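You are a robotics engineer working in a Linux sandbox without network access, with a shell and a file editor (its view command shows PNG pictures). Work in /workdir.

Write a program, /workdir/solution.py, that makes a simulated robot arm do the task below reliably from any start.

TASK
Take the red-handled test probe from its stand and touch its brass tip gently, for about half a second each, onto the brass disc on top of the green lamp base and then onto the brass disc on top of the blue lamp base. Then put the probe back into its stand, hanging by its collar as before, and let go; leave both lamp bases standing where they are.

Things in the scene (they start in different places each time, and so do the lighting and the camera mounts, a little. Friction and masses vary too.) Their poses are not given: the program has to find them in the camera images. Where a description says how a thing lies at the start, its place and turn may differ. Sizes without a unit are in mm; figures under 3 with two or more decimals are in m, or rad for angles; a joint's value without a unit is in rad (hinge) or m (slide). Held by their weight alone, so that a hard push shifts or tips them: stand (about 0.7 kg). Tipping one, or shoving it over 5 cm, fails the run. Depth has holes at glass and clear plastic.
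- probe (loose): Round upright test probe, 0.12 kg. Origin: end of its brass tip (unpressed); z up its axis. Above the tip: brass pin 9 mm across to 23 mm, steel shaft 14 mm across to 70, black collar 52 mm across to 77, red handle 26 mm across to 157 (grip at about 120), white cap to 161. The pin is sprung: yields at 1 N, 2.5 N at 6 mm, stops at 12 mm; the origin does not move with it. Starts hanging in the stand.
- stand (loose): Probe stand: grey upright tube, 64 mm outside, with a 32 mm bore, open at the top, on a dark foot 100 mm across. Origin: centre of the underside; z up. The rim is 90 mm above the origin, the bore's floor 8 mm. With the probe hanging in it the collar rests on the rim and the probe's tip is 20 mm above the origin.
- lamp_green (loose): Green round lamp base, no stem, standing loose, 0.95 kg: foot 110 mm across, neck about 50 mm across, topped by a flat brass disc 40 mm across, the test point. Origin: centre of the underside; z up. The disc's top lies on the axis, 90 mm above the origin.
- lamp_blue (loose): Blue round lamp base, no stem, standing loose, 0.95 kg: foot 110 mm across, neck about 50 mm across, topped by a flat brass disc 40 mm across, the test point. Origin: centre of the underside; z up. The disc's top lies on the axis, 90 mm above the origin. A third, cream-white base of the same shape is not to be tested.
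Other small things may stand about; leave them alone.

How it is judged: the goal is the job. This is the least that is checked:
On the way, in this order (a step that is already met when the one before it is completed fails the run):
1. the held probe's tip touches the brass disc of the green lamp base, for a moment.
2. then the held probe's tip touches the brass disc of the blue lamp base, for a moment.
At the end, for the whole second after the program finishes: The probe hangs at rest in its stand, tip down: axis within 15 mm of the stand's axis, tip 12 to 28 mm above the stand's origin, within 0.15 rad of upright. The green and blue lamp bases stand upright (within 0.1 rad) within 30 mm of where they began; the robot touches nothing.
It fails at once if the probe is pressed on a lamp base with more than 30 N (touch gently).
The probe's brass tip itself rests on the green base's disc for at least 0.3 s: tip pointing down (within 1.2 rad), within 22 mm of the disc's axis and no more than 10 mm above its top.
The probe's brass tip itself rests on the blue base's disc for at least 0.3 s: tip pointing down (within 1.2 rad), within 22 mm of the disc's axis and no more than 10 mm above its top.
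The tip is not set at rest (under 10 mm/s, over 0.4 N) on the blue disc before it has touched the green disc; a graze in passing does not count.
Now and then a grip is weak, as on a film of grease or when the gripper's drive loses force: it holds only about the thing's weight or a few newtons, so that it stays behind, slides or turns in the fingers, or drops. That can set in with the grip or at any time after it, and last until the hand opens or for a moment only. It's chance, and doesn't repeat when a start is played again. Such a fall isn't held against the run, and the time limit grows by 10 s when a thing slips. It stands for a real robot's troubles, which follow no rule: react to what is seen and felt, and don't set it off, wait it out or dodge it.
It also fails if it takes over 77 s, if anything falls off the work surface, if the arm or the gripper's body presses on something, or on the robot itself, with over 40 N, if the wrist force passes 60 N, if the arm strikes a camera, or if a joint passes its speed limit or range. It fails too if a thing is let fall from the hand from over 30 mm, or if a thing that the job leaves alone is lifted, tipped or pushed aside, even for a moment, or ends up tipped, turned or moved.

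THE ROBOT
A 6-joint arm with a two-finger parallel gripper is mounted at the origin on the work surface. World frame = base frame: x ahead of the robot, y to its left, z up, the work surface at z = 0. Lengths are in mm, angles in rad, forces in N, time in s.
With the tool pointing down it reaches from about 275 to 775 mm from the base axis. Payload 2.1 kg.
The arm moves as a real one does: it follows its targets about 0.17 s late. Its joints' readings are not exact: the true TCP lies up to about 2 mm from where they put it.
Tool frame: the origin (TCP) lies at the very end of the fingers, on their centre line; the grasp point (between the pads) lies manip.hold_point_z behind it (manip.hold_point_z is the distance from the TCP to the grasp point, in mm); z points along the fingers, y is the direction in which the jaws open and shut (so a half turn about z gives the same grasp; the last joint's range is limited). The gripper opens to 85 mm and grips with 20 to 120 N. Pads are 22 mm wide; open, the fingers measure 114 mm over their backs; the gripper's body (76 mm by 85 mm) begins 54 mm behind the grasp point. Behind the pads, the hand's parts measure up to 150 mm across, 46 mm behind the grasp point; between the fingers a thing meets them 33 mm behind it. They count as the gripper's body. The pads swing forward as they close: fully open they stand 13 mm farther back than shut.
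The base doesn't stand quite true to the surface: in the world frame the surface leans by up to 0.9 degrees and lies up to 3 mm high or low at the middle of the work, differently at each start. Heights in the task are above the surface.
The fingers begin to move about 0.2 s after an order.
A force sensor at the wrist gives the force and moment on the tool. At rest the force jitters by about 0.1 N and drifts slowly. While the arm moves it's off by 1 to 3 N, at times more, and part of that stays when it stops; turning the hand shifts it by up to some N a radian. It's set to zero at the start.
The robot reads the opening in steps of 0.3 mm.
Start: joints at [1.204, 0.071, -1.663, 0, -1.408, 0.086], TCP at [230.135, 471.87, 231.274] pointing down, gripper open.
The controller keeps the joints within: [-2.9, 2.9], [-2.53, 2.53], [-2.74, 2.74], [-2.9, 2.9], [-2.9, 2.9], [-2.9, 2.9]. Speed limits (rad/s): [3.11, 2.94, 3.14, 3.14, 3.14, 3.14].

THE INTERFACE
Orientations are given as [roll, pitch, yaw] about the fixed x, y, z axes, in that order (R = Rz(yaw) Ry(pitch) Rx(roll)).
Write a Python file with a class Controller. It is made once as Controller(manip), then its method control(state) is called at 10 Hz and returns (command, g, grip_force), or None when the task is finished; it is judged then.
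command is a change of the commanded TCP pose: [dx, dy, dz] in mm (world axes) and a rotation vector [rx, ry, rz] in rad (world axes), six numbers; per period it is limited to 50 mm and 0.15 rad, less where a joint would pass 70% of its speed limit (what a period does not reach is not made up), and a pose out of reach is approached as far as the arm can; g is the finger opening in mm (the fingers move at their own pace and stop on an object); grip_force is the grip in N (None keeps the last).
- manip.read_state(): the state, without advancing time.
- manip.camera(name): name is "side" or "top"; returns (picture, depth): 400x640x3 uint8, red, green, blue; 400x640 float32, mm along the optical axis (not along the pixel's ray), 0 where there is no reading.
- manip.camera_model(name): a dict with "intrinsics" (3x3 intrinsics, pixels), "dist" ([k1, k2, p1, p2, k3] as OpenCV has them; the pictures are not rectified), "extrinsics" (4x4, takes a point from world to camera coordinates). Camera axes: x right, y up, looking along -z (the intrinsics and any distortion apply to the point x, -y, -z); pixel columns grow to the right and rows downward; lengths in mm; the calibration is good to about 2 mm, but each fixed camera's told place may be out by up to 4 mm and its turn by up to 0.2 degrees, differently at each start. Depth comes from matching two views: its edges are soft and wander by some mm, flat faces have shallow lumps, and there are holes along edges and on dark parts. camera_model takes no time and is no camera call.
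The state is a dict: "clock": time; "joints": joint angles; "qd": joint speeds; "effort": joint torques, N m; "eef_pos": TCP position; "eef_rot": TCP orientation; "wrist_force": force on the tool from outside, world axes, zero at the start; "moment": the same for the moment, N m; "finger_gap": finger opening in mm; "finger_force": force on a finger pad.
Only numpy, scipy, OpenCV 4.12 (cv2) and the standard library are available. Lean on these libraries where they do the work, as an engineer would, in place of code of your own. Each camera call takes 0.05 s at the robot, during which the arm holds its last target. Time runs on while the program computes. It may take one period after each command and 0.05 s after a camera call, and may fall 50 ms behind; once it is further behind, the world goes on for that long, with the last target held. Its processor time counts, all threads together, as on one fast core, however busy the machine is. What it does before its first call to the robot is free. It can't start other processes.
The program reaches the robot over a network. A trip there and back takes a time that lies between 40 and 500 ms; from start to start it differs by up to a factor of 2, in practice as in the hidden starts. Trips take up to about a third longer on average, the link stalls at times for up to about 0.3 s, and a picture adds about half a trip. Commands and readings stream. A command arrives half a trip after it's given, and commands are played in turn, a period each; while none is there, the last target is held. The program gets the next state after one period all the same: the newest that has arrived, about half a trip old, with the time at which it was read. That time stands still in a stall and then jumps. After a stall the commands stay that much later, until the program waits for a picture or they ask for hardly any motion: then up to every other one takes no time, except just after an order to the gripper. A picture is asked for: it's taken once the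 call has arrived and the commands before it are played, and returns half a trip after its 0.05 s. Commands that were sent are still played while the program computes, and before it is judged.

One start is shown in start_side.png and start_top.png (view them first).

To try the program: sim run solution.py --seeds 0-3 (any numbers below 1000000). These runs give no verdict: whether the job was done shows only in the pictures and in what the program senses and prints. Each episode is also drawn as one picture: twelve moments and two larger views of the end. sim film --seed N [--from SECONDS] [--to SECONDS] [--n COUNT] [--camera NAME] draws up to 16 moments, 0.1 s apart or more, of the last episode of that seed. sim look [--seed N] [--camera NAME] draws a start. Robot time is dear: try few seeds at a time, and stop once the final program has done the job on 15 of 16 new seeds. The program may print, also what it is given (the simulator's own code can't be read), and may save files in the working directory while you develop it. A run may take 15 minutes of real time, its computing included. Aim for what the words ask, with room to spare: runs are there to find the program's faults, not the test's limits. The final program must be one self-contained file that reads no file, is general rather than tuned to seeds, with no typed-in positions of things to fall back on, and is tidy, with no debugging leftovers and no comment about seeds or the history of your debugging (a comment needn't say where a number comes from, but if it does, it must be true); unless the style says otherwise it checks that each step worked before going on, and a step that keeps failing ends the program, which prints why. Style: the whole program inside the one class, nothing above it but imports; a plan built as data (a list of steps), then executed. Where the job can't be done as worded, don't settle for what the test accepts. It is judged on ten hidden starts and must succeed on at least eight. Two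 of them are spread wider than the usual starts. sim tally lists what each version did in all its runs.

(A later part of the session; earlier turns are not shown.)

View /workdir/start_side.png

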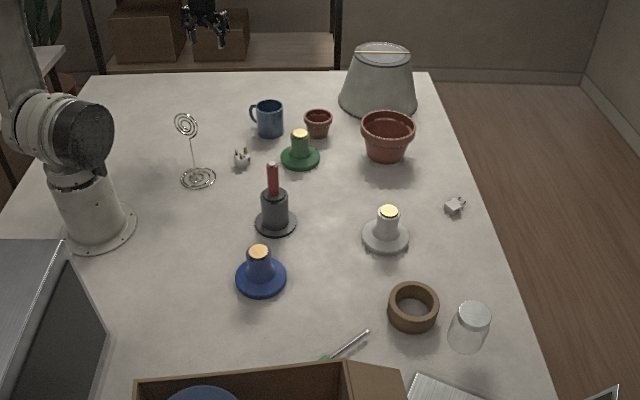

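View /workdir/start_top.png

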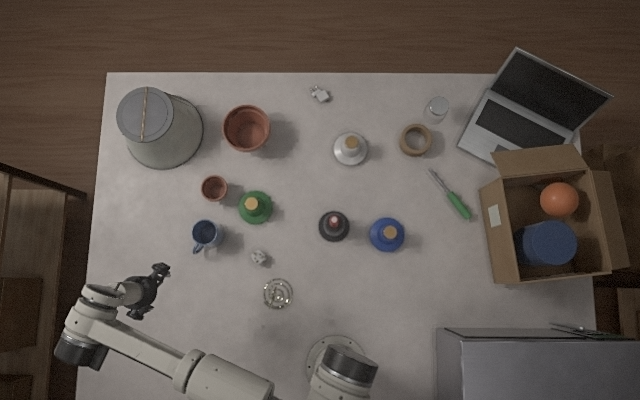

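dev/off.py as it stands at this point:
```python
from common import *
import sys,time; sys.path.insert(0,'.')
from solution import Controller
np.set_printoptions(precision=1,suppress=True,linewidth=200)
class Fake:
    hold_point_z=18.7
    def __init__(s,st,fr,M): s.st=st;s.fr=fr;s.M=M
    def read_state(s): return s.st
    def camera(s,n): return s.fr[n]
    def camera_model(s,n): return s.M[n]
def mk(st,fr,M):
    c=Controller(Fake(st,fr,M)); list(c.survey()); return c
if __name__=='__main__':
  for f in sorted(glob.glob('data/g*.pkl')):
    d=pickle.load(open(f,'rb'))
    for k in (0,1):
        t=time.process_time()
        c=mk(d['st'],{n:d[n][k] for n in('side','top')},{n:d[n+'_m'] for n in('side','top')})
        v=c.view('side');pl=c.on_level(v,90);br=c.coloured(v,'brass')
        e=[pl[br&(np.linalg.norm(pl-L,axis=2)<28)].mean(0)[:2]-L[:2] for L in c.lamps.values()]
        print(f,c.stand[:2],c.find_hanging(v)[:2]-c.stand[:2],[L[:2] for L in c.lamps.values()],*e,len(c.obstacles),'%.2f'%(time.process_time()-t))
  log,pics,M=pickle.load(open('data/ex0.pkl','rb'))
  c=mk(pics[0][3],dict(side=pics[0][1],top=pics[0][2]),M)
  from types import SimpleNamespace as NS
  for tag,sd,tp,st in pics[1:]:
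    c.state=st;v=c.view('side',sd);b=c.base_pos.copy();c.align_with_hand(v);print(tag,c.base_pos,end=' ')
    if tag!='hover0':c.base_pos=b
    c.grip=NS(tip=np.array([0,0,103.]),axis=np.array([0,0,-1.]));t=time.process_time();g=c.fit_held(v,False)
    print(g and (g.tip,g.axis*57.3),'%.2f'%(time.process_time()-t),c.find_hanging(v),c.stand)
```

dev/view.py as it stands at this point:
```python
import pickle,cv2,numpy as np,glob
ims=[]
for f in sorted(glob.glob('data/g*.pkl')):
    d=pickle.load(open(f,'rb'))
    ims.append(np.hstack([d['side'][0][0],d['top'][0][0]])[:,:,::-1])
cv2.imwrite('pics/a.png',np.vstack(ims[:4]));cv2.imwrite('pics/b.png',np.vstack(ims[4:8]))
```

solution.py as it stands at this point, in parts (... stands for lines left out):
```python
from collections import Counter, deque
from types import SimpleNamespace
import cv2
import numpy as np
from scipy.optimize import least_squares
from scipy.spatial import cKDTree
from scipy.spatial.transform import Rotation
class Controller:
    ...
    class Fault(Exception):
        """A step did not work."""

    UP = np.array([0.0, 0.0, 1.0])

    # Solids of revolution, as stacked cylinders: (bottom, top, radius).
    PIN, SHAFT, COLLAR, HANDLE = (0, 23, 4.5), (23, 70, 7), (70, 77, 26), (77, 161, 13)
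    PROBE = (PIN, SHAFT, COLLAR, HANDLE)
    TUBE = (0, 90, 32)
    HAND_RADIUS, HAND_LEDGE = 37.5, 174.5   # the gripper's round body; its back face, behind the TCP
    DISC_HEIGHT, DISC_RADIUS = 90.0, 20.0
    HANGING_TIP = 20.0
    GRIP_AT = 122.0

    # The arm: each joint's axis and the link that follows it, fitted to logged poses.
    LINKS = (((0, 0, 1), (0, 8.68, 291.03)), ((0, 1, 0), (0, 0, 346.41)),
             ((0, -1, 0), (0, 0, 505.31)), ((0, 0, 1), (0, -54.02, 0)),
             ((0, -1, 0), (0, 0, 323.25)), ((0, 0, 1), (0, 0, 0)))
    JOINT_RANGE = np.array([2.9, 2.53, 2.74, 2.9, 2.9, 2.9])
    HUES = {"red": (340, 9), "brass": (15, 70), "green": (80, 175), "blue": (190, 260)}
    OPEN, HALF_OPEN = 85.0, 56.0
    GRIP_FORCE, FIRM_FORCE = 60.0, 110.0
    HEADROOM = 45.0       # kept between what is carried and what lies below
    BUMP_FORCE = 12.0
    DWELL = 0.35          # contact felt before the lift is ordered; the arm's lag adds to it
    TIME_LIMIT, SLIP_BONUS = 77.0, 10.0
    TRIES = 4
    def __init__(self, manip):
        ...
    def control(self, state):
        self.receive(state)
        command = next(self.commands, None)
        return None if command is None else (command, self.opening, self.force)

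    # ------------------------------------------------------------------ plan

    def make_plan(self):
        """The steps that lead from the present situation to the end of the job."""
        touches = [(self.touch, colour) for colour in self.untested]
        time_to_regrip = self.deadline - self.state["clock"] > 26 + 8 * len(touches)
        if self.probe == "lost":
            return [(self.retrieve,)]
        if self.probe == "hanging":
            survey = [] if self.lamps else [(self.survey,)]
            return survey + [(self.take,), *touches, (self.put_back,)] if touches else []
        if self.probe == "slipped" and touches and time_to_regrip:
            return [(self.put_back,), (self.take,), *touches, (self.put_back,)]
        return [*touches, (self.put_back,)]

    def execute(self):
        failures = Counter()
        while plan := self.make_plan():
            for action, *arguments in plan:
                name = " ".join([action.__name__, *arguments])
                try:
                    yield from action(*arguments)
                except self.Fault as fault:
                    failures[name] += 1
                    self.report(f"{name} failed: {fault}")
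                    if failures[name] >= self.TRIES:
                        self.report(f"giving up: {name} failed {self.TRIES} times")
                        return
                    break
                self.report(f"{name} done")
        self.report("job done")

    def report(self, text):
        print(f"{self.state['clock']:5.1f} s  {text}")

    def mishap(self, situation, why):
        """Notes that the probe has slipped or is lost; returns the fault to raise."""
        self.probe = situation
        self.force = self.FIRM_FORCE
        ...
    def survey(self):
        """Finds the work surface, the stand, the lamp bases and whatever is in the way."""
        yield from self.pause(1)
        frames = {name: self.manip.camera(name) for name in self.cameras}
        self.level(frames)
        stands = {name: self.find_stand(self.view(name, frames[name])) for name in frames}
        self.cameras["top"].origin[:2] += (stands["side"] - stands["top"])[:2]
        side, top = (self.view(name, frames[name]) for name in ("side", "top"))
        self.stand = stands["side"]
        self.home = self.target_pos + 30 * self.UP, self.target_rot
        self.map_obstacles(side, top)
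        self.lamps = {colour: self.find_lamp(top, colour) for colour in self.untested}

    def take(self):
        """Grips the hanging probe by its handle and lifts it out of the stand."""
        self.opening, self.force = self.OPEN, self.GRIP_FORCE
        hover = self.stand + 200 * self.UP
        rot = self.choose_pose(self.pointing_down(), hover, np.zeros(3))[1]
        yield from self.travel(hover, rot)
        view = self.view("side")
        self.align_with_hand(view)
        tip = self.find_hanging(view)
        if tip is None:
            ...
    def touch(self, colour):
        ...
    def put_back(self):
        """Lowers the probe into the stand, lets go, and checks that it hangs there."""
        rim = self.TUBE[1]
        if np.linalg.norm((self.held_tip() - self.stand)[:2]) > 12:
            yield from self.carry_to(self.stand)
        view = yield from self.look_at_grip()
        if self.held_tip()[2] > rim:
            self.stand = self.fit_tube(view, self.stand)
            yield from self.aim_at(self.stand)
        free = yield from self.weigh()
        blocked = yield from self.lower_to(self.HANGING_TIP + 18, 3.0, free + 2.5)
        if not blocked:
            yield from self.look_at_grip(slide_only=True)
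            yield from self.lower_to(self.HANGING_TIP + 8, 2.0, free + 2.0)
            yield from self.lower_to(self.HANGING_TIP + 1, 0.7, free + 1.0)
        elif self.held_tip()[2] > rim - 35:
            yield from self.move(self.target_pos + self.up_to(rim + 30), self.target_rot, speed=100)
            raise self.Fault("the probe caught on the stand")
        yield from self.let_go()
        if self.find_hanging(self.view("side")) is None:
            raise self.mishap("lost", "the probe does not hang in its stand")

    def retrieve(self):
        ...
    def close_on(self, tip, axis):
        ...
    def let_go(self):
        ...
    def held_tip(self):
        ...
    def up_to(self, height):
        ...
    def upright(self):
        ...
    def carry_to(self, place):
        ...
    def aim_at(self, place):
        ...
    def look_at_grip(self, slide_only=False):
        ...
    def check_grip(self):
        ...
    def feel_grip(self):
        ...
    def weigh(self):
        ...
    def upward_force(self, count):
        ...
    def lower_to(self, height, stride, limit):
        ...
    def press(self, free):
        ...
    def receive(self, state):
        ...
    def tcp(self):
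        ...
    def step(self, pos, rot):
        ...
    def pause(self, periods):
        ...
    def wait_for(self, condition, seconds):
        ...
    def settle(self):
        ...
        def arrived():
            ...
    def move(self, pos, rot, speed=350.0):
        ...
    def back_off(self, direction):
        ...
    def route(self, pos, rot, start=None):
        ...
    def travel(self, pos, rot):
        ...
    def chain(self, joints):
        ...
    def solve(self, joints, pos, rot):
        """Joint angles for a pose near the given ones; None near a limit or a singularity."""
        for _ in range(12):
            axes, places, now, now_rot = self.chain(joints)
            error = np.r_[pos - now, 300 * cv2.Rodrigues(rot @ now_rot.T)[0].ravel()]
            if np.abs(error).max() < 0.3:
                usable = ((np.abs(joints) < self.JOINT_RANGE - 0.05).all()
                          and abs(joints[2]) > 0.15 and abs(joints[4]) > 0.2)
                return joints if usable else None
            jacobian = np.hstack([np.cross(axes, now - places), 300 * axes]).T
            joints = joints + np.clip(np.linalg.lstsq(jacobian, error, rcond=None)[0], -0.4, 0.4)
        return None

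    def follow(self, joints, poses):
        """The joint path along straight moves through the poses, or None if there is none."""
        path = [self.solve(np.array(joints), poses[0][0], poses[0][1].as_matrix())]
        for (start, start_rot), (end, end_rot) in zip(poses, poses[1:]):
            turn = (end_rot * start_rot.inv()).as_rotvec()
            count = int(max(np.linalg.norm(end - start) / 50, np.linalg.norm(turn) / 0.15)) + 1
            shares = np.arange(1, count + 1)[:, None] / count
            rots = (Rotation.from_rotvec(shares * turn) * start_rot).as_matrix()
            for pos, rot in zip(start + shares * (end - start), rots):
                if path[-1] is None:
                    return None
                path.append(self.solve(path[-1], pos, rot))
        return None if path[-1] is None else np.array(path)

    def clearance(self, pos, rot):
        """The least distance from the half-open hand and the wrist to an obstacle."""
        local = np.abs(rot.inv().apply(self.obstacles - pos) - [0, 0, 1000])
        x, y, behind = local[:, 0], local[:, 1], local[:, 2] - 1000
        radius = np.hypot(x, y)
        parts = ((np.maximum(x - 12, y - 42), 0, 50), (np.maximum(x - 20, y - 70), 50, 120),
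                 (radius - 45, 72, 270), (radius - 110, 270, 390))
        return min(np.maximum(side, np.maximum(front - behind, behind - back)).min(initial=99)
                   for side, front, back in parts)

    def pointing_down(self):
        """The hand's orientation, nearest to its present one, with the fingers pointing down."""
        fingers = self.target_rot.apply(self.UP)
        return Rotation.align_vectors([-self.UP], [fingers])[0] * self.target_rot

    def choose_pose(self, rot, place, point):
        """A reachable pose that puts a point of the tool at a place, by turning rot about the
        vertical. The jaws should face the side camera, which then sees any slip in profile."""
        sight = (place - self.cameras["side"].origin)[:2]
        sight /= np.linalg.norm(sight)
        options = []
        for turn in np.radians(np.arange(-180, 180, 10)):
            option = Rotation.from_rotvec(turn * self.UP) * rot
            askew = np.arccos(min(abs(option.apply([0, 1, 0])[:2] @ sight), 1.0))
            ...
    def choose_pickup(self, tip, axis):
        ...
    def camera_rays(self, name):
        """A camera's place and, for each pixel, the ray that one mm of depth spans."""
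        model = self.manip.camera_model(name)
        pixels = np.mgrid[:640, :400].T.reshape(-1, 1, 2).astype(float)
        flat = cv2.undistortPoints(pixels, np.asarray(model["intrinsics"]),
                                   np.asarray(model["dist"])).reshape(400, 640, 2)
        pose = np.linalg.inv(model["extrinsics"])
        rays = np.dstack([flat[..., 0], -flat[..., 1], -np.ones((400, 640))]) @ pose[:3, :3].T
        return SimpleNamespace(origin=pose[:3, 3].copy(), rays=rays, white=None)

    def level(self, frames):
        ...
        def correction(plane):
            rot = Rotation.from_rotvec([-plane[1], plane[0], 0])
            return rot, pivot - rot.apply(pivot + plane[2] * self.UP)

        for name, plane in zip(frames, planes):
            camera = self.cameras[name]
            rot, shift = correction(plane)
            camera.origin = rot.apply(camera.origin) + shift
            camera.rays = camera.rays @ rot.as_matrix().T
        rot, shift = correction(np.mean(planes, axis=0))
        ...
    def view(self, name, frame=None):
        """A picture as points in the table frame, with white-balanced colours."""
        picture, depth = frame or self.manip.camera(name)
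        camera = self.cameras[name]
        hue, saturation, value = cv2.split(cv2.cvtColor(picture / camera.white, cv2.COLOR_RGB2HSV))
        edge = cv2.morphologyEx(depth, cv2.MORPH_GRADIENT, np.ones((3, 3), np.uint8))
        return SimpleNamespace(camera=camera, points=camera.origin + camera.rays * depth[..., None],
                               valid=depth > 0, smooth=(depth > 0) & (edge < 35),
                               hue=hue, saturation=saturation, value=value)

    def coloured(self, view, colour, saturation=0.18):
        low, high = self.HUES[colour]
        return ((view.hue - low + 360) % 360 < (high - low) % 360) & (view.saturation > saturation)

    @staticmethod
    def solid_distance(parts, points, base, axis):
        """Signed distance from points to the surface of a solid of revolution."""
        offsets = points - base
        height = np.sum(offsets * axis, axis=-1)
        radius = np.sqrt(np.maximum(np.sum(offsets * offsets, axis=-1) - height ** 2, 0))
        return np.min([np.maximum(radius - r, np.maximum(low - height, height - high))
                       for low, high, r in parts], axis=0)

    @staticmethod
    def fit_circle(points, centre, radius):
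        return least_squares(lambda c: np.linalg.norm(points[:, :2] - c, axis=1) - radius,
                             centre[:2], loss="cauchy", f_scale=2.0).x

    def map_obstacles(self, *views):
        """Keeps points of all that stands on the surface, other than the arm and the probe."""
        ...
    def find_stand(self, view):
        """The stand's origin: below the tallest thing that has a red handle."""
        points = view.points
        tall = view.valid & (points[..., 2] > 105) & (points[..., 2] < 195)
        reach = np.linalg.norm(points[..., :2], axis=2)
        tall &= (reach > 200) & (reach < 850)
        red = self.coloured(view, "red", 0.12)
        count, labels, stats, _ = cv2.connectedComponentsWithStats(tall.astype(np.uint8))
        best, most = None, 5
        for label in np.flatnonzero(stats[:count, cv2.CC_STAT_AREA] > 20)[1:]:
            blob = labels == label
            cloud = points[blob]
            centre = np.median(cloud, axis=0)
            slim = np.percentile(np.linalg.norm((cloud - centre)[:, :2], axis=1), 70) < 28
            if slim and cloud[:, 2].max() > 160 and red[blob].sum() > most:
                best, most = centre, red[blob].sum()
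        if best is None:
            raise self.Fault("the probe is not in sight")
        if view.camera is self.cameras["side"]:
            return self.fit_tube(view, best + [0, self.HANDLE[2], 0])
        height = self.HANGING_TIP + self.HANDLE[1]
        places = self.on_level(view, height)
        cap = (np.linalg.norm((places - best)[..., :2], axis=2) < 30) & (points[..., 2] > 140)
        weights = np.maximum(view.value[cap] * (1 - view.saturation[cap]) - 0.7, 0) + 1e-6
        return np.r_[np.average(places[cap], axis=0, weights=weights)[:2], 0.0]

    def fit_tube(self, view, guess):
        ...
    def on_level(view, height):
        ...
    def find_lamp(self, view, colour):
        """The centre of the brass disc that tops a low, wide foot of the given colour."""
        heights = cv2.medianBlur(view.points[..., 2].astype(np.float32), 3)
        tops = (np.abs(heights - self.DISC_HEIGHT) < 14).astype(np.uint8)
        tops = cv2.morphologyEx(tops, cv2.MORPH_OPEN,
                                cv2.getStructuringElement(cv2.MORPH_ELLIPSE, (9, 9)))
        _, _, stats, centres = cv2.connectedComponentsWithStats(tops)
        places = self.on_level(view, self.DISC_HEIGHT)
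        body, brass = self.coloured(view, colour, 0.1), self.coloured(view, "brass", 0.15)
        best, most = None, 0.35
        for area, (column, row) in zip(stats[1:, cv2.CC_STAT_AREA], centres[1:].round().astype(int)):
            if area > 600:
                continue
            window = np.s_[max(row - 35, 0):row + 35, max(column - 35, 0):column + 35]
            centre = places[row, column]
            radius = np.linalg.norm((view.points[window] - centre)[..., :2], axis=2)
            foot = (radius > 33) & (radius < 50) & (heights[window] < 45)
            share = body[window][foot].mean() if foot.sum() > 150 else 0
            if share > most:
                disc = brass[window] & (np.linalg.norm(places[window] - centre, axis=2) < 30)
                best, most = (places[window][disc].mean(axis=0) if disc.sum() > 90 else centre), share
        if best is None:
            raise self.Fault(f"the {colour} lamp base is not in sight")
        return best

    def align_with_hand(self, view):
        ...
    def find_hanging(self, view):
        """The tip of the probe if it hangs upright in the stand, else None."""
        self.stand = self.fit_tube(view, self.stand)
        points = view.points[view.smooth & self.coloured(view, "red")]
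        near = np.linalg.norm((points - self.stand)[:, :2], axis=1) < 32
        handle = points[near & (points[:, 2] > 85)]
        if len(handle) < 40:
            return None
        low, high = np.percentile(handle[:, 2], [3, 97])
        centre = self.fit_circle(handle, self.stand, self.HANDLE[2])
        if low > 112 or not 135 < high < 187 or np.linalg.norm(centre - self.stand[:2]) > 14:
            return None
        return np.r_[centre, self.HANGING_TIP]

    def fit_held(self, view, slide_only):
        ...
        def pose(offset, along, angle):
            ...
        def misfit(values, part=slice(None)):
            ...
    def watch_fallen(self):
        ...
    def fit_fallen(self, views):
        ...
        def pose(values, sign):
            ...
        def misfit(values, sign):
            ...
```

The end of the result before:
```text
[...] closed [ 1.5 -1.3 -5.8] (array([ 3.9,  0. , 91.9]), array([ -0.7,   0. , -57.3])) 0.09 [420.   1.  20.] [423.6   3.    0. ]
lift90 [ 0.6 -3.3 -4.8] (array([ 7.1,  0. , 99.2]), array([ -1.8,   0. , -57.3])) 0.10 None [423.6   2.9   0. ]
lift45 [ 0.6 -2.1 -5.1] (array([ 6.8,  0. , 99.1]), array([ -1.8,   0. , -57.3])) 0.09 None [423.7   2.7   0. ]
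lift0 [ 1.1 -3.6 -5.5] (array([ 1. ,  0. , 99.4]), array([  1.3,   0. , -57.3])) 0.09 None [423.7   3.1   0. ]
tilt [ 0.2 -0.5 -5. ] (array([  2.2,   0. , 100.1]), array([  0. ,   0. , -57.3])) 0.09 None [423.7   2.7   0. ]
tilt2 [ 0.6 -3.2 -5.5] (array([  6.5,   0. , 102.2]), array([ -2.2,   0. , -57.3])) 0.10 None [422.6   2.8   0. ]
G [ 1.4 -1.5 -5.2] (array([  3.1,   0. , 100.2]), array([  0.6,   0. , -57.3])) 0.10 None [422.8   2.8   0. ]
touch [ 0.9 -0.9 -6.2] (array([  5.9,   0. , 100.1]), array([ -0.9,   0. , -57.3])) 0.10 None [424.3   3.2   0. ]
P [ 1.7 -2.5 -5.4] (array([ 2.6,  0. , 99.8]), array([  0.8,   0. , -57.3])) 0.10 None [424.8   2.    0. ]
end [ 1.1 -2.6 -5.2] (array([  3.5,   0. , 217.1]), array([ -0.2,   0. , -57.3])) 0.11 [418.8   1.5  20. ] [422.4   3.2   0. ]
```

```bash
cd /workdir; cat > dev/ed1.py <<'E'
s=open('solution.py').read()
def rep(a,b):
    global s
    assert s.count(a)==1,(s.count(a),a)
    s=s.replace(a,b)
def between(a,b,new):
    global s
    i=s.index(a);j=s.index(b,i);s=s[:i]+new+s[j:]
rep("    TUBE = (0, 90, 32)\n","    TUBE = (0, 90, 32)\n")
rep("    DISC_HEIGHT, DISC_RADIUS = 90.0, 20.0\n","    DISC_HEIGHT, NECK_RADIUS = 90.0, 25.0\n")
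between("        stands = {name:","    def take(",'''        side, top = (self.view(name, frames[name]) for name in ("side", "top"))
        self.stand = self.find_stand(side)
        discs = {colour: self.find_lamp(top, colour) for colour in self.untested}
        necks = {colour: self.fit_wall(side, disc, self.NECK_RADIUS, 45, 78)
                 for colour, disc in discs.items()}
        shifts = [necks[colour] - disc for colour, disc in discs.items()
                  if necks[colour] is not None]
        shift = np.mean(shifts, axis=0) if shifts else np.zeros(3)
        top.camera.origin += shift
        top.points += shift
        self.lamps = {colour: disc + shift if necks[colour] is None else necks[colour]
                      for colour, disc in discs.items()}
        self.home = self.target_pos + 30 * self.UP, self.target_rot
        self.map_obstacles(side, top)

''')
between('        if view.camera is self.cameras["side"]:','    @staticmethod\n    def on_level','''        stand = self.fit_wall(view, best + [0, self.HANDLE[2], 0], self.TUBE[2], 30, 80)
        return np.r_[best[0], best[1] + 9, 0.0] if stand is None else stand

    def fit_wall(self, view, guess, radius, low, high):
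        """The foot of an upright cylinder near a guess, or None if its wall is mostly hidden."""
        points = view.points[view.smooth]
        points = points[(points[:, 2] > low) & (points[:, 2] < high)]
        centre = guess[:2]
        for margin in (20, 6):
            wall = points[np.linalg.norm(points[:, :2] - centre, axis=1) < radius + margin]
            if len(wall) < 60:
                return None
            centre = self.fit_circle(wall, centre, radius)
        sides = np.percentile(wall[:, 0] - centre[0], [10, 90]) / radius
        return np.r_[centre, 0.0] if sides[0] < -0.4 and sides[1] > 0.4 else None

    def update_stand(self, view):
        stand = self.fit_wall(view, self.stand, self.TUBE[2], 30, 80)
        if stand is not None:
            self.stand = stand

''')
rep("            self.stand = self.fit_tube(view, self.stand)\n            yield","            self.update_stand(view)\n            yield")
rep("        self.stand = self.fit_tube(view, self.stand)\n","        self.update_stand(view)\n")
rep('"""The centre of the brass disc that tops a low, wide foot of the given colour."""','"""The origin of a lamp base: a brass disc above a low, wide foot of the given colour."""')
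rep('''lamp base is not in sight")
        return best''','''lamp base is not in sight")
        return np.r_[best[:2], 0.0]''')
rep('''        return SimpleNamespace(origin=pose[:3, 3].copy(), rays=rays, white=None)
''','''        return SimpleNamespace(origin=pose[:3, 3].copy(), axes=pose[:3, :3], rays=rays,
                               model=model, white=None)

    @staticmethod
    def project(camera, points):
        local = (points - camera.origin) @ camera.axes * [1, -1, -1]
        return cv2.projectPoints(local, np.zeros(3), np.zeros(3), camera.model["intrinsics"],
                                 camera.model["dist"])[0].reshape(-1, 2)
''')
rep('''            camera.rays = camera.rays @ rot.as_matrix().T
''','''            camera.axes = rot.as_matrix() @ camera.axes
            camera.rays = camera.rays @ rot.as_matrix().T
''')
rep('''        hue, saturation, value = cv2.split(cv2.cvtColor(picture / camera.white, cv2.COLOR_RGB2HSV))
''','''        picture = picture / camera.white
        hue, saturation, value = cv2.split(cv2.cvtColor(picture, cv2.COLOR_RGB2HSV))
''')
rep("hue=hue, saturation=saturation, value=value)","picture=picture, hue=hue, saturation=saturation, value=value)")
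rep('''            return None
        return SimpleNamespace(tip=tip, axis=axis)
''','''            return None
        if not slide_only:
            tip, axis = self.match_outline(view, tip, axis)
        return SimpleNamespace(tip=tip, axis=axis)

    def match_outline(self, view, tip, axis):
        """Refines a held probe's pose so that the outline of its pin, shaft and collar lies on
        edges of the colour picture, which are sharper than those of the depth picture."""
        pos, rot = self.tcp()
        eye = rot.inv().apply(view.camera.origin - pos) - tip
        side = np.cross(axis, eye)
        side /= np.linalg.norm(side)
        front = np.cross(side, axis)
        outline = [(height, part[2] * sign * side, sign * side) for sign in (1, -1)
                   for part, heights in ((self.PIN, range(4, 22, 2)), (self.SHAFT, range(26, 44, 2)))
                   for height in heights]
        for angle in np.radians(np.r_[-90:-20:7, 27:91:7]):
            spoke = np.cos(angle) * front + np.sin(angle) * side
            outline.append((self.COLLAR[0], self.COLLAR[2] * spoke, spoke))
        heights, spokes, outward = (np.array(column) for column in zip(*outline))
        points = tip + heights[:, None] * axis + spokes

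        def pixels(local):
            return self.project(view.camera, pos + rot.apply(local))

        across = np.cross([0, 1, 0], axis)
        share = heights[:, None] / self.COLLAR[0]
        here = pixels(points)
        normals = pixels(points + outward) - here
        normals /= np.linalg.norm(normals, axis=1)[:, None]
        modes = np.array([pixels(points + mode) - here
                          for mode in ((1 - share) * across, share * across, axis)])
        trials = np.mgrid[-8:8.1:0.8, -4:4.1:0.8, -4:4.1:0.8].reshape(3, -1).T
        moved = here + np.tensordot(trials, modes, axes=1)
        outer, inner = (cv2.remap(view.picture, (moved + sign * normals).astype(np.float32), None,
                                  cv2.INTER_LINEAR) for sign in (1, -1))
        contrast = np.tanh(np.linalg.norm(outer - inner, axis=2) / 0.4).mean(axis=1)
        at_tip, at_collar, slide = trials[(contrast - 3e-4 * (trials ** 2).sum(axis=1)).argmax()]
        new_axis = axis + (at_collar - at_tip) / self.COLLAR[0] * across
        return tip + at_tip * across + slide * axis, new_axis / np.linalg.norm(new_axis)
''')
open('solution.py','w').write(s)
E
python3 dev/ed1.py; sed -i 's/np.linalg.norm(pl-L,axis=2)<28/np.linalg.norm(pl-L-[0,0,90],axis=2)<28/' dev/off.py; python3 dev/off.py
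```

```text
data/g00.pkl [423.3   3. ] [ 0.9 -0.8] [array([ 697., -159.]), array([468.4, 316. ])] [-2.5 -5.2] [ 1.1 -6.3] 32591 0.45
data/g00.pkl [422.8   2.5] [ 0.8 -0.8] [array([ 694.1, -161.9]), array([467.7, 315.6])] [ 0.4 -2.3] [ 2.1 -6.2] 32322 0.41
data/g01.pkl [546.5  58.8] [-1.4 -0.6] [array([548.9, 226.9]), array([ 562.7, -324.5])] [ 0.7 -5.5] [-0.  -1.3] 32766 0.38
data/g01.pkl [544.8  58.3] [-0.4 -0.8] [array([548.4, 226.9]), array([ 562.3, -324.7])] [ 1.3 -5.5] [ 0.4 -0.8] 32798 0.40
data/g02.pkl [ 526.3 -117.7] [1.  1.3] [array([ 510.2, -268.5]), array([611.8,  -3. ])] [ 0.5 -2.5] [ 1.4 -3.7] 32632 0.42
data/g02.pkl [ 524.8 -117.4] [2.1 1.2] [array([ 510.8, -269.3]), array([614.2,  -3.2])] [-0.  -1.9] [-1.2 -3.2] 32773 0.39
data/g03.pkl [495.  -52.2] [-1.5  1.7] [array([700.6, -47.5]), array([ 427.5, -319.1])] [  2.4 -13.1] [-0.9 -2.4] 32428 0.37
data/g03.pkl [494. -52.] [0.3 1.7] [array([701.4, -47.9]), array([ 427.3, -319.7])] [  0.7 -13.5] [-0.8 -1.4] 32060 0.37
data/g04.pkl [548.8 -40.2] [-1.  -0.7] [array([696.3,  12.5]), array([366.6, 207.5])] [-0.4 -5.9] [ 1.4 -5.7] 32803 0.37
data/g04.pkl [547.4 -40.2] [ 0.3 -0.6] [array([695.6,  11.9]), array([365.8, 208. ])] [ 0.3 -5.3] [ 2.  -5.9] 32881 0.38
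data/g05.pkl [548.3 -74.7] [-0.8 -0.3] [array([552.3, 346.2]), array([ 466.9, -252. ])] [ 1.2 -4.1] [-0.7 -0.7] 32564 0.38
data/g05.pkl [548.2 -75.4] [-0.7  0.5] [array([554.7, 347.8]), array([ 466. , -251.2])] [-1.5 -6.7] [ 0.1 -1.4] 32769 0.39
data/g06.pkl [551.   70.9] [0.9 0.9] [array([600.2, -72.5]), array([ 414.8, -244.4])] [ 1.2 -2.2] [-0.7 -1.8] 32666 0.40
data/g06.pkl [550.1  70.2] [3.  1.7] [array([601.3, -72.7]), array([ 414.9, -245.2])] [ 0.3 -2.1] [-0.9 -0.8] 32618 0.37
data/g07.pkl [496.7  87.6] [0.9 0.6] [array([ 477.4, -220.3]), array([594.6,  -4.1])] [ 0.  -0.9] [ 0.2 -1.5] 31884 0.36
data/g07.pkl [496.3  88.5] [2.5 0.1] [array([ 477.3, -220.1]), array([595.3,  -4.3])] [-0.1 -1.2] [-0.8 -1.3] 31887 0.37
hover90 [ 1.2 -1.8 -5.3] (array([  9.4,   0. , 182.4]), array([ -7.2,   0. , -56.8])) 0.11 [424.    1.9  20. ] [424.7   3.    0. ]
hover0 [ 1.5 -1.4 -6.7] (array([  1.9,   0. , 182. ]), array([ -0.8,   0. , -57.3])) 0.11 [423.7   1.2  20. ] [423.2   3.2   0. ]
open [ 2.1 -0.9 -5.5] (array([ 8.6,  0. , 90.5]), array([ -7.9,   0. , -56.8])) 0.10 [424.3   1.3  20. ] [424.7   3.    0. ]
closed [ 1.5 -1.3 -5.8] (array([ 7.9,  0. , 92.6]), array([ -7.2,   0. , -56.8])) 0.09 [420.   1.  20.] [423.7   3.    0. ]
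lift90 [ 0.6 -3.3 -4.8] (array([ 2.2,  0. , 97.8]), array([  0.1,   0. , -57.3])) 0.11 None [423.7   2.8   0. ]
lift45 [ 0.6 -2.1 -5.1] (array([ 4.3,  0. , 97.5]), array([ -1.1,   0. , -57.3])) 0.09 None [423.6   2.6   0. ]
lift0 [ 1.1 -3.6 -5.5] (array([ 4.2,  0. , 98.7]), array([ -1.3,   0. , -57.3])) 0.10 None [423.9   3.    0. ]
tilt [ 0.2 -0.5 -5. ] (array([  2.2,   0. , 100.1]), array([ -0.6,   0. , -57.3])) 0.10 None [423.7   2.6   0. ]
tilt2 [ 0.6 -3.2 -5.5] (array([ 5.6,  0. , 98.3]), array([ -0.2,   0. , -57.3])) 0.11 None [422.8   2.7   0. ]
G [ 1.4 -1.5 -5.2] (array([ 10.3,   0. , 101.1]), array([ -2. ,   0. , -57.3])) 0.10 None [422.9   2.7   0. ]
touch [ 0.9 -0.9 -6.2] (array([ 13.9,   0. , 100. ]), array([ -4.8,   0. , -57.1])) 0.10 None [424.4   3.1   0. ]
P [ 1.7 -2.5 -5.4] (array([ 2.7,  0. , 95.8]), array([ -1.8,   0. , -57.3])) 0.10 None [424.7   1.8   0. ]
end [ 1.1 -2.6 -5.2] (array([  7.5,   0. , 218.7]), array([ -6.7,   0. , -56.9])) 0.11 [418.8   1.5  20. ] [422.4   3.2   0. ]
```

```bash
cd /workdir; cat > dev/wrap_tail.py <<'E'

import pickle, os
Base = Controller
class Rec:
    def __init__(s, m): s.m=m; s.hold_point_z=m.hold_point_z; s.frames=[]; s.c=None
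    def read_state(s): return s.m.read_state()
    def camera_model(s,n): return s.m.camera_model(n)
    def camera(s,n):
        f=s.m.camera(n); s.frames.append((n,f,s.c.state,s.c.base_pos.copy(),s.c.grip)); return f
class Controller(Base):
    def __init__(s, m):
        s.rec=Rec(m); s.rec.c=s; s.log=[]; np.set_printoptions(precision=1,suppress=True)
        super().__init__(s.rec)
    def fit_held(s, v, so):
        g=super().fit_held(v,so)
        print('     grip',s.grip.tip,'%.1f'%(57.3*s.grip.axis[0]),'->',g and (g.tip,'%.1f'%(57.3*g.axis[0])), 'slide' if so else '')
        return g
    def align_with_hand(s,v):
        b=s.base_pos.copy(); super().align_with_hand(v); print('     hand',s.base_pos-b)
    def press(s,free):
        r=yield from super().press(free); print('     press',r,'%.1f N'%(s.upward_force(2)-free),s.held_tip()); return r
    def find_hanging(s,v):
        r=super().find_hanging(v); print('     hanging',r,s.stand); return r
    def fit_fallen(s,v):
        r=super().fit_fallen(v); print('     fallen',r and (r[0],r[1]*100)); return r
    def control(s, st):
        r=super().control(st)
        s.log.append((st,s.target_pos.copy(),s.opening,s.probe,s.tcp()[0]))
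        if r is not None: r=s.meddle(r)
        if r is None:
            k=len([f for f in os.listdir('/workdir/data') if f[0]=='r'])
            pickle.dump((s.log,s.rec.frames,{n:s.manip.camera_model(n) for n in('side','top')}),open('/workdir/data/r%03d.pkl'%k,'wb')); print('saved',k)
        return r
    def meddle(s,r): return r
E
cat > dev/go.sh <<'E'
cd /workdir; cat solution.py dev/wrap_tail.py $2 > dev/wrapped.py; sim run dev/wrapped.py --seeds $1
E
sh dev/go.sh 0-2
```

```text
seed 0: ran (36.32 s, 0.17 s of it while the program computed)
  peaks (forces smoothed over 0.04 s; joint_speed as a share of its limit): {'wrist_N': 10.93, 'joint_speed': 0.32}
  printed:
      0.1 s  survey done
         hand [ 1.3 -1.8 -1.1]
         hanging [422.9   1.3  20. ] [423.6   2.4   0. ]
         grip [ -0.5   0.  103.9] 0.1 -> (array([  1.9,   0. , 102.2]), '-0.6') 
      7.5 s  take done
         grip [  1.9   0.  102.2] -0.6 -> (array([  1.9,   0. , 103.8]), '-0.2') 
         press True 2.1 N [ 695.3 -161.5   87.5]
         grip [  1.9   0.  103.8] -0.2 -> (array([  0.9,   0. , 103.8]), '0.4') 
     15.3 s  touch green done
         grip [  0.9   0.  103.8] 0.4 -> (array([  0.2,   0. , 102.2]), '1.0') 
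         press True 2.2 N [467.5 315.1  87.5]
         grip [  0.2   0.  102.2] 1.0 -> (array([  0.5,   0. , 103. ]), '0.4') 
     23.7 s  touch blue done
         grip [  0.5   0.  103. ] 0.4 -> (array([  1.4,   0. , 104.2]), '-0.0') 
         grip [  1.4   0.  104.2] -0.0 -> (array([  1.4,   0. , 105. ]), '-0.0') slide
         hanging [422.5   2.1  20. ] [423.2   2.5   0. ]
     34.7 s  put_back done
     34.7 s  job done
    saved 0
seed 1: ran (53.38 s, 0.21 s of it while the program computed)
  peaks (forces smoothed over 0.04 s; joint_speed as a share of its limit): {'wrist_N': 10.79, 'joint_speed': 0.23}
  printed:
      0.1 s  survey done
         hand [ 2.   0.  -4.1]
         hanging [545.2  57.3  20. ] [544.4  59.5   0. ]
         grip [ -0.3  -0.  103.5] 0.0 -> (array([  1.4,   0. , 103.5]), '0.1') 
      7.6 s  take done
         grip [  1.4   0.  103.5] 0.1 -> (array([ -2.3,   0. , 102.5]), '2.9') 
         press True 1.9 N [548.8 226.3  87.2]
         grip [ -2.3   0.  102.5] 2.9 -> (array([ -6.1,   0. , 101.3]), '4.4') 
     15.2 s  touch green done
         grip [ -6.1   0.  101.3] 4.4 -> (array([  2.1,   0. , 106.3]), '-0.1') 
     18.2 s  touch blue failed: the probe has slipped by 10 mm
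         grip [  2.1   0.  106.3] -0.1 -> (array([  1.6,   0. , 103. ]), '0.5') 
         grip [  1.6   0.  103. ] 0.5 -> (array([  1.6,   0. , 104.8]), '0.5') slide
         hanging [542.6  58.9  20. ] [544.8  58.9   0. ]
     28.5 s  put_back done
         hand [-0.3  0.6  0.4]
         hanging [542.5  59.1  20. ] [544.9  58.4   0. ]
         grip [ -0.2   0.  103.5] 0.0 -> (array([  2.2,   0. , 103.8]), '-0.3') 
     33.6 s  take done
         grip [  2.2   0.  103.8] -0.3 -> (array([  1.9,   0. , 105.9]), '0.0') 
         press True 2.1 N [ 562.7 -325.1   84.8]
         grip [  1.9   0.  105.9] 0.0 -> (array([  1.9,   0. , 106.1]), '-0.2') 
     41.5 s  touch blue done
         grip [  1.9   0.  106.1] -0.2 -> (array([  1.5,   0. , 103.4]), '-0.3') 
         grip [  1.5   0.  103.4] -0.3 -> (array([  1.5,   0. , 104.3]), '-0.3') slide
         hanging [543.6  57.1  20. ] [544.6  58.2   0. ]
     51.8 s  put_back done
     51.8 s  job done
    saved 2
seed 2: ran (36.84 s, 0.24 s of it while the program computed)
  peaks (forces smoothed over 0.04 s; joint_speed as a share of its limit): {'wrist_N': 10.9, 'joint_speed': 0.27}
  printed:
      0.1 s  survey done
         hand [2.4 3.1 0.1]
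         hanging [493.5 -50.5  20. ] [494.2 -51.6   0. ]
         grip [ -0.4   0.  103.7] 0.1 -> (array([  0.2,   0. , 103.3]), '1.0') 
      8.1 s  take done
         grip [  0.2   0.  103.3] 1.0 -> (array([ 2.1,  0. , 98.8]), '-1.4') 
         press True 2.1 N [701.2 -48.2  90.5]
         grip [ 2.1  0.  98.8] -1.4 -> (array([  0.6,   0. , 102.2]), '0.3') 
     15.8 s  touch green done
         grip [  0.6   0.  102.2] 0.3 -> (array([  1.2,   0. , 105.4]), '0.5') 
         press True 2.5 N [ 426.4 -319.7   85. ]
         grip [  1.2   0.  105.4] 0.5 -> (array([  1.3,   0. , 104.5]), '0.5') 
     24.1 s  touch blue done
         grip [  1.3   0.  104.5] 0.5 -> (array([  0.5,   0. , 103.7]), '1.6') 
         grip [  0.5   0.  103.7] 1.6 -> (array([  0.5,   0. , 104.9]), '1.6') slide
         hanging [492.1 -49.4  20. ] [494.3 -51.6   0. ]
     35.2 s  put_back done
     35.2 s  job done
    saved 1
seed 0 drawn, picture: /workdir/pics/film_12_0.png
seed 1 drawn, picture: /workdir/pics/film_12_1.png
seed 2 drawn, picture: /workdir/pics/film_12_2.png
3 run
```

```bash
cd /workdir; cat > dev/ov.py <<'E'
from off import *
from types import SimpleNamespace as NS
def load(k):
    log,fr,M=pickle.load(open('data/r%03d.pkl'%k,'rb'))
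    c=mk(log[0][0],dict(side=fr[0][1],top=fr[1][1]),M); return c,log,fr
def draw(c,f,tip,axis,txt,Z=4):
    u,v=c.project(c.cameras['side'],(tip+55*axis)[None])[0].astype(int)
    im=cv2.getRectSubPix(f[0],(61,101),(float(u),float(v)))[:,:,::-1]
    im=cv2.resize(np.clip(im*1.4,0,255).astype(np.uint8),None,fx=Z,fy=Z,interpolation=cv2.INTER_CUBIC)
    s=np.cross(axis,c.cameras['side'].origin-tip);s/=np.linalg.norm(s);fr=np.cross(s,axis)
    P=[tip+h*axis+g*r*s for a,b,r in c.PROBE for h in np.arange(a,b,6) for g in(1,-1)]+[tip+70*axis+26*(np.cos(a)*s+np.sin(a)*fr) for a in np.arange(0,3.2,.3)]
    for p in c.project(c.cameras['side'],np.array(P)):cv2.circle(im,tuple(((p-[u-30,v-50]+.5)*Z).astype(int).tolist()),1,(0,255,0),-1)
    cv2.putText(im,txt,(3,14),0,.45,(0,255,255));return im
def grid(T,n=7):
    T=T+[T[0]*0]*(-len(T)%n);cv2.imwrite('pics/a.png',np.vstack([np.hstack(T[i:i+n]) for i in range(0,len(T),n)]))
if __name__=='__main__':
  T=[]
  for k in map(int,sys.argv[1:]):
    c,log,fr=load(k);out=[]
    for n,f,st,b,g in fr[2:]:
        if g is None or n!='side':continue
        c.state=st;c.base_pos=b;c.grip=g;pos,rot=c.tcp()
        if (pos+rot.apply(g.tip))[2]<60:continue
        v=c.view('side',f);r=c.fit_held(v,False)
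        b0=c.base_pos.copy();c.align_with_hand(v);sh=c.base_pos-b0;c.base_pos=b0
        if r is None: print(k,'none');r=g
        print(k,'%.1f'%st['clock'],pos,r.tip,'%.1f'%(r.axis[0]*57.3),'hand',sh)
        T.append(draw(c,f,pos+rot.apply(r.tip),rot.apply(r.axis),'%d %.1fs %.1f %.1f'%(k,st['clock'],r.tip[0],r.tip[2])))
  grid(T[:28])
E
python3 dev/ov.py 0 1 2
```

View /workdir/pics/a.png

```text
0 7.5 [423.    1.5 238.3] [  1.9   0.  102.2] -0.6 hand [-1.4 -0.7  1.2]
0 9.6 [ 693.7 -161.7  236.6] [  1.9   0.  103.8] -0.2 hand [-1.2  0.5  1. ]
0 15.3 [ 693.7 -161.   236.5] [  0.9   0.  103.8] 0.4 hand [-2.3  0.4 -0.6]
0 18.1 [466.2 314.  239.1] [  0.2   0.  102.2] 1.0 hand [-0.6  0.8 -0. ]
0 23.7 [465.5 315.5 238.5] [  0.5   0.  103. ] 0.4 hand [-0.8  0.7 -0. ]
0 26.0 [422.6   3.5 238.6] [  1.4   0.  104.2] -0.0 hand [-1.9 -1.4 -0.1]
1 8.1 [493.6 -50.4 237.7] [  0.2   0.  103.3] 1.0 hand [-1.2  0.6  0.8]
1 9.9 [698.3 -49.  237.7] [ 2.1  0.  98.8] -1.4 hand [0.9 1.6 1.3]
1 15.8 [701.4 -48.  237.3] [  0.6   0.  102.2] 0.3 hand [0.4 1.5 0.3]
1 18.2 [ 426.  -319.   237.5] [  1.2   0.  105.4] 0.5 hand [ 0.7  0.3 -0.3]
1 24.1 [ 424.3 -319.6  236.9] [  1.3   0.  104.5] 0.5 hand [0.7 0.5 0.2]
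1 26.3 [491.8 -52.7 239.7] [  0.5   0.  103.7] 1.6 hand [-1.   1.1  0.1]
2 7.6 [545.3  57.4 237.6] [  1.4   0.  103.5] 0.1 hand [-1.  -0.8  0.5]
2 9.3 [547.2 224.9 238.6] [ -2.3   0.  102.5] 2.9 hand [-0.3 -0.9 -0.3]
2 15.2 [545.9 225.8 237.8] [ -6.1   0.  101.3] 4.4 hand [-0.7 -0.4  0.6]
2 18.2 [ 560.8 -323.9  236.5] [  2.1   0.  106.3] -0.1 hand [-0.1 -0.5  1. ]
2 20.7 [542.3  58.3 241.3] [  1.6   0.  103. ] 0.5 hand [-0.1 -0.4  0.6]
2 33.6 [542.5  59.2 237.6] [  2.2   0.  103.8] -0.3 hand [-1.  -0.7  1.4]
2 35.9 [ 561.1 -324.4  239.2] [  1.9   0.  105.9] 0.0 hand [ 1.4 -0.8  0.5]
2 41.5 [ 560.6 -325.5  238.6] [  1.9   0.  106.1] -0.2 hand [ 0.9 -0.3  0.5]
2 43.9 [543.5  57.3 241.2] [  1.5   0.  103.4] -0.3 hand [-0.1 -1.2 -0.5]
```

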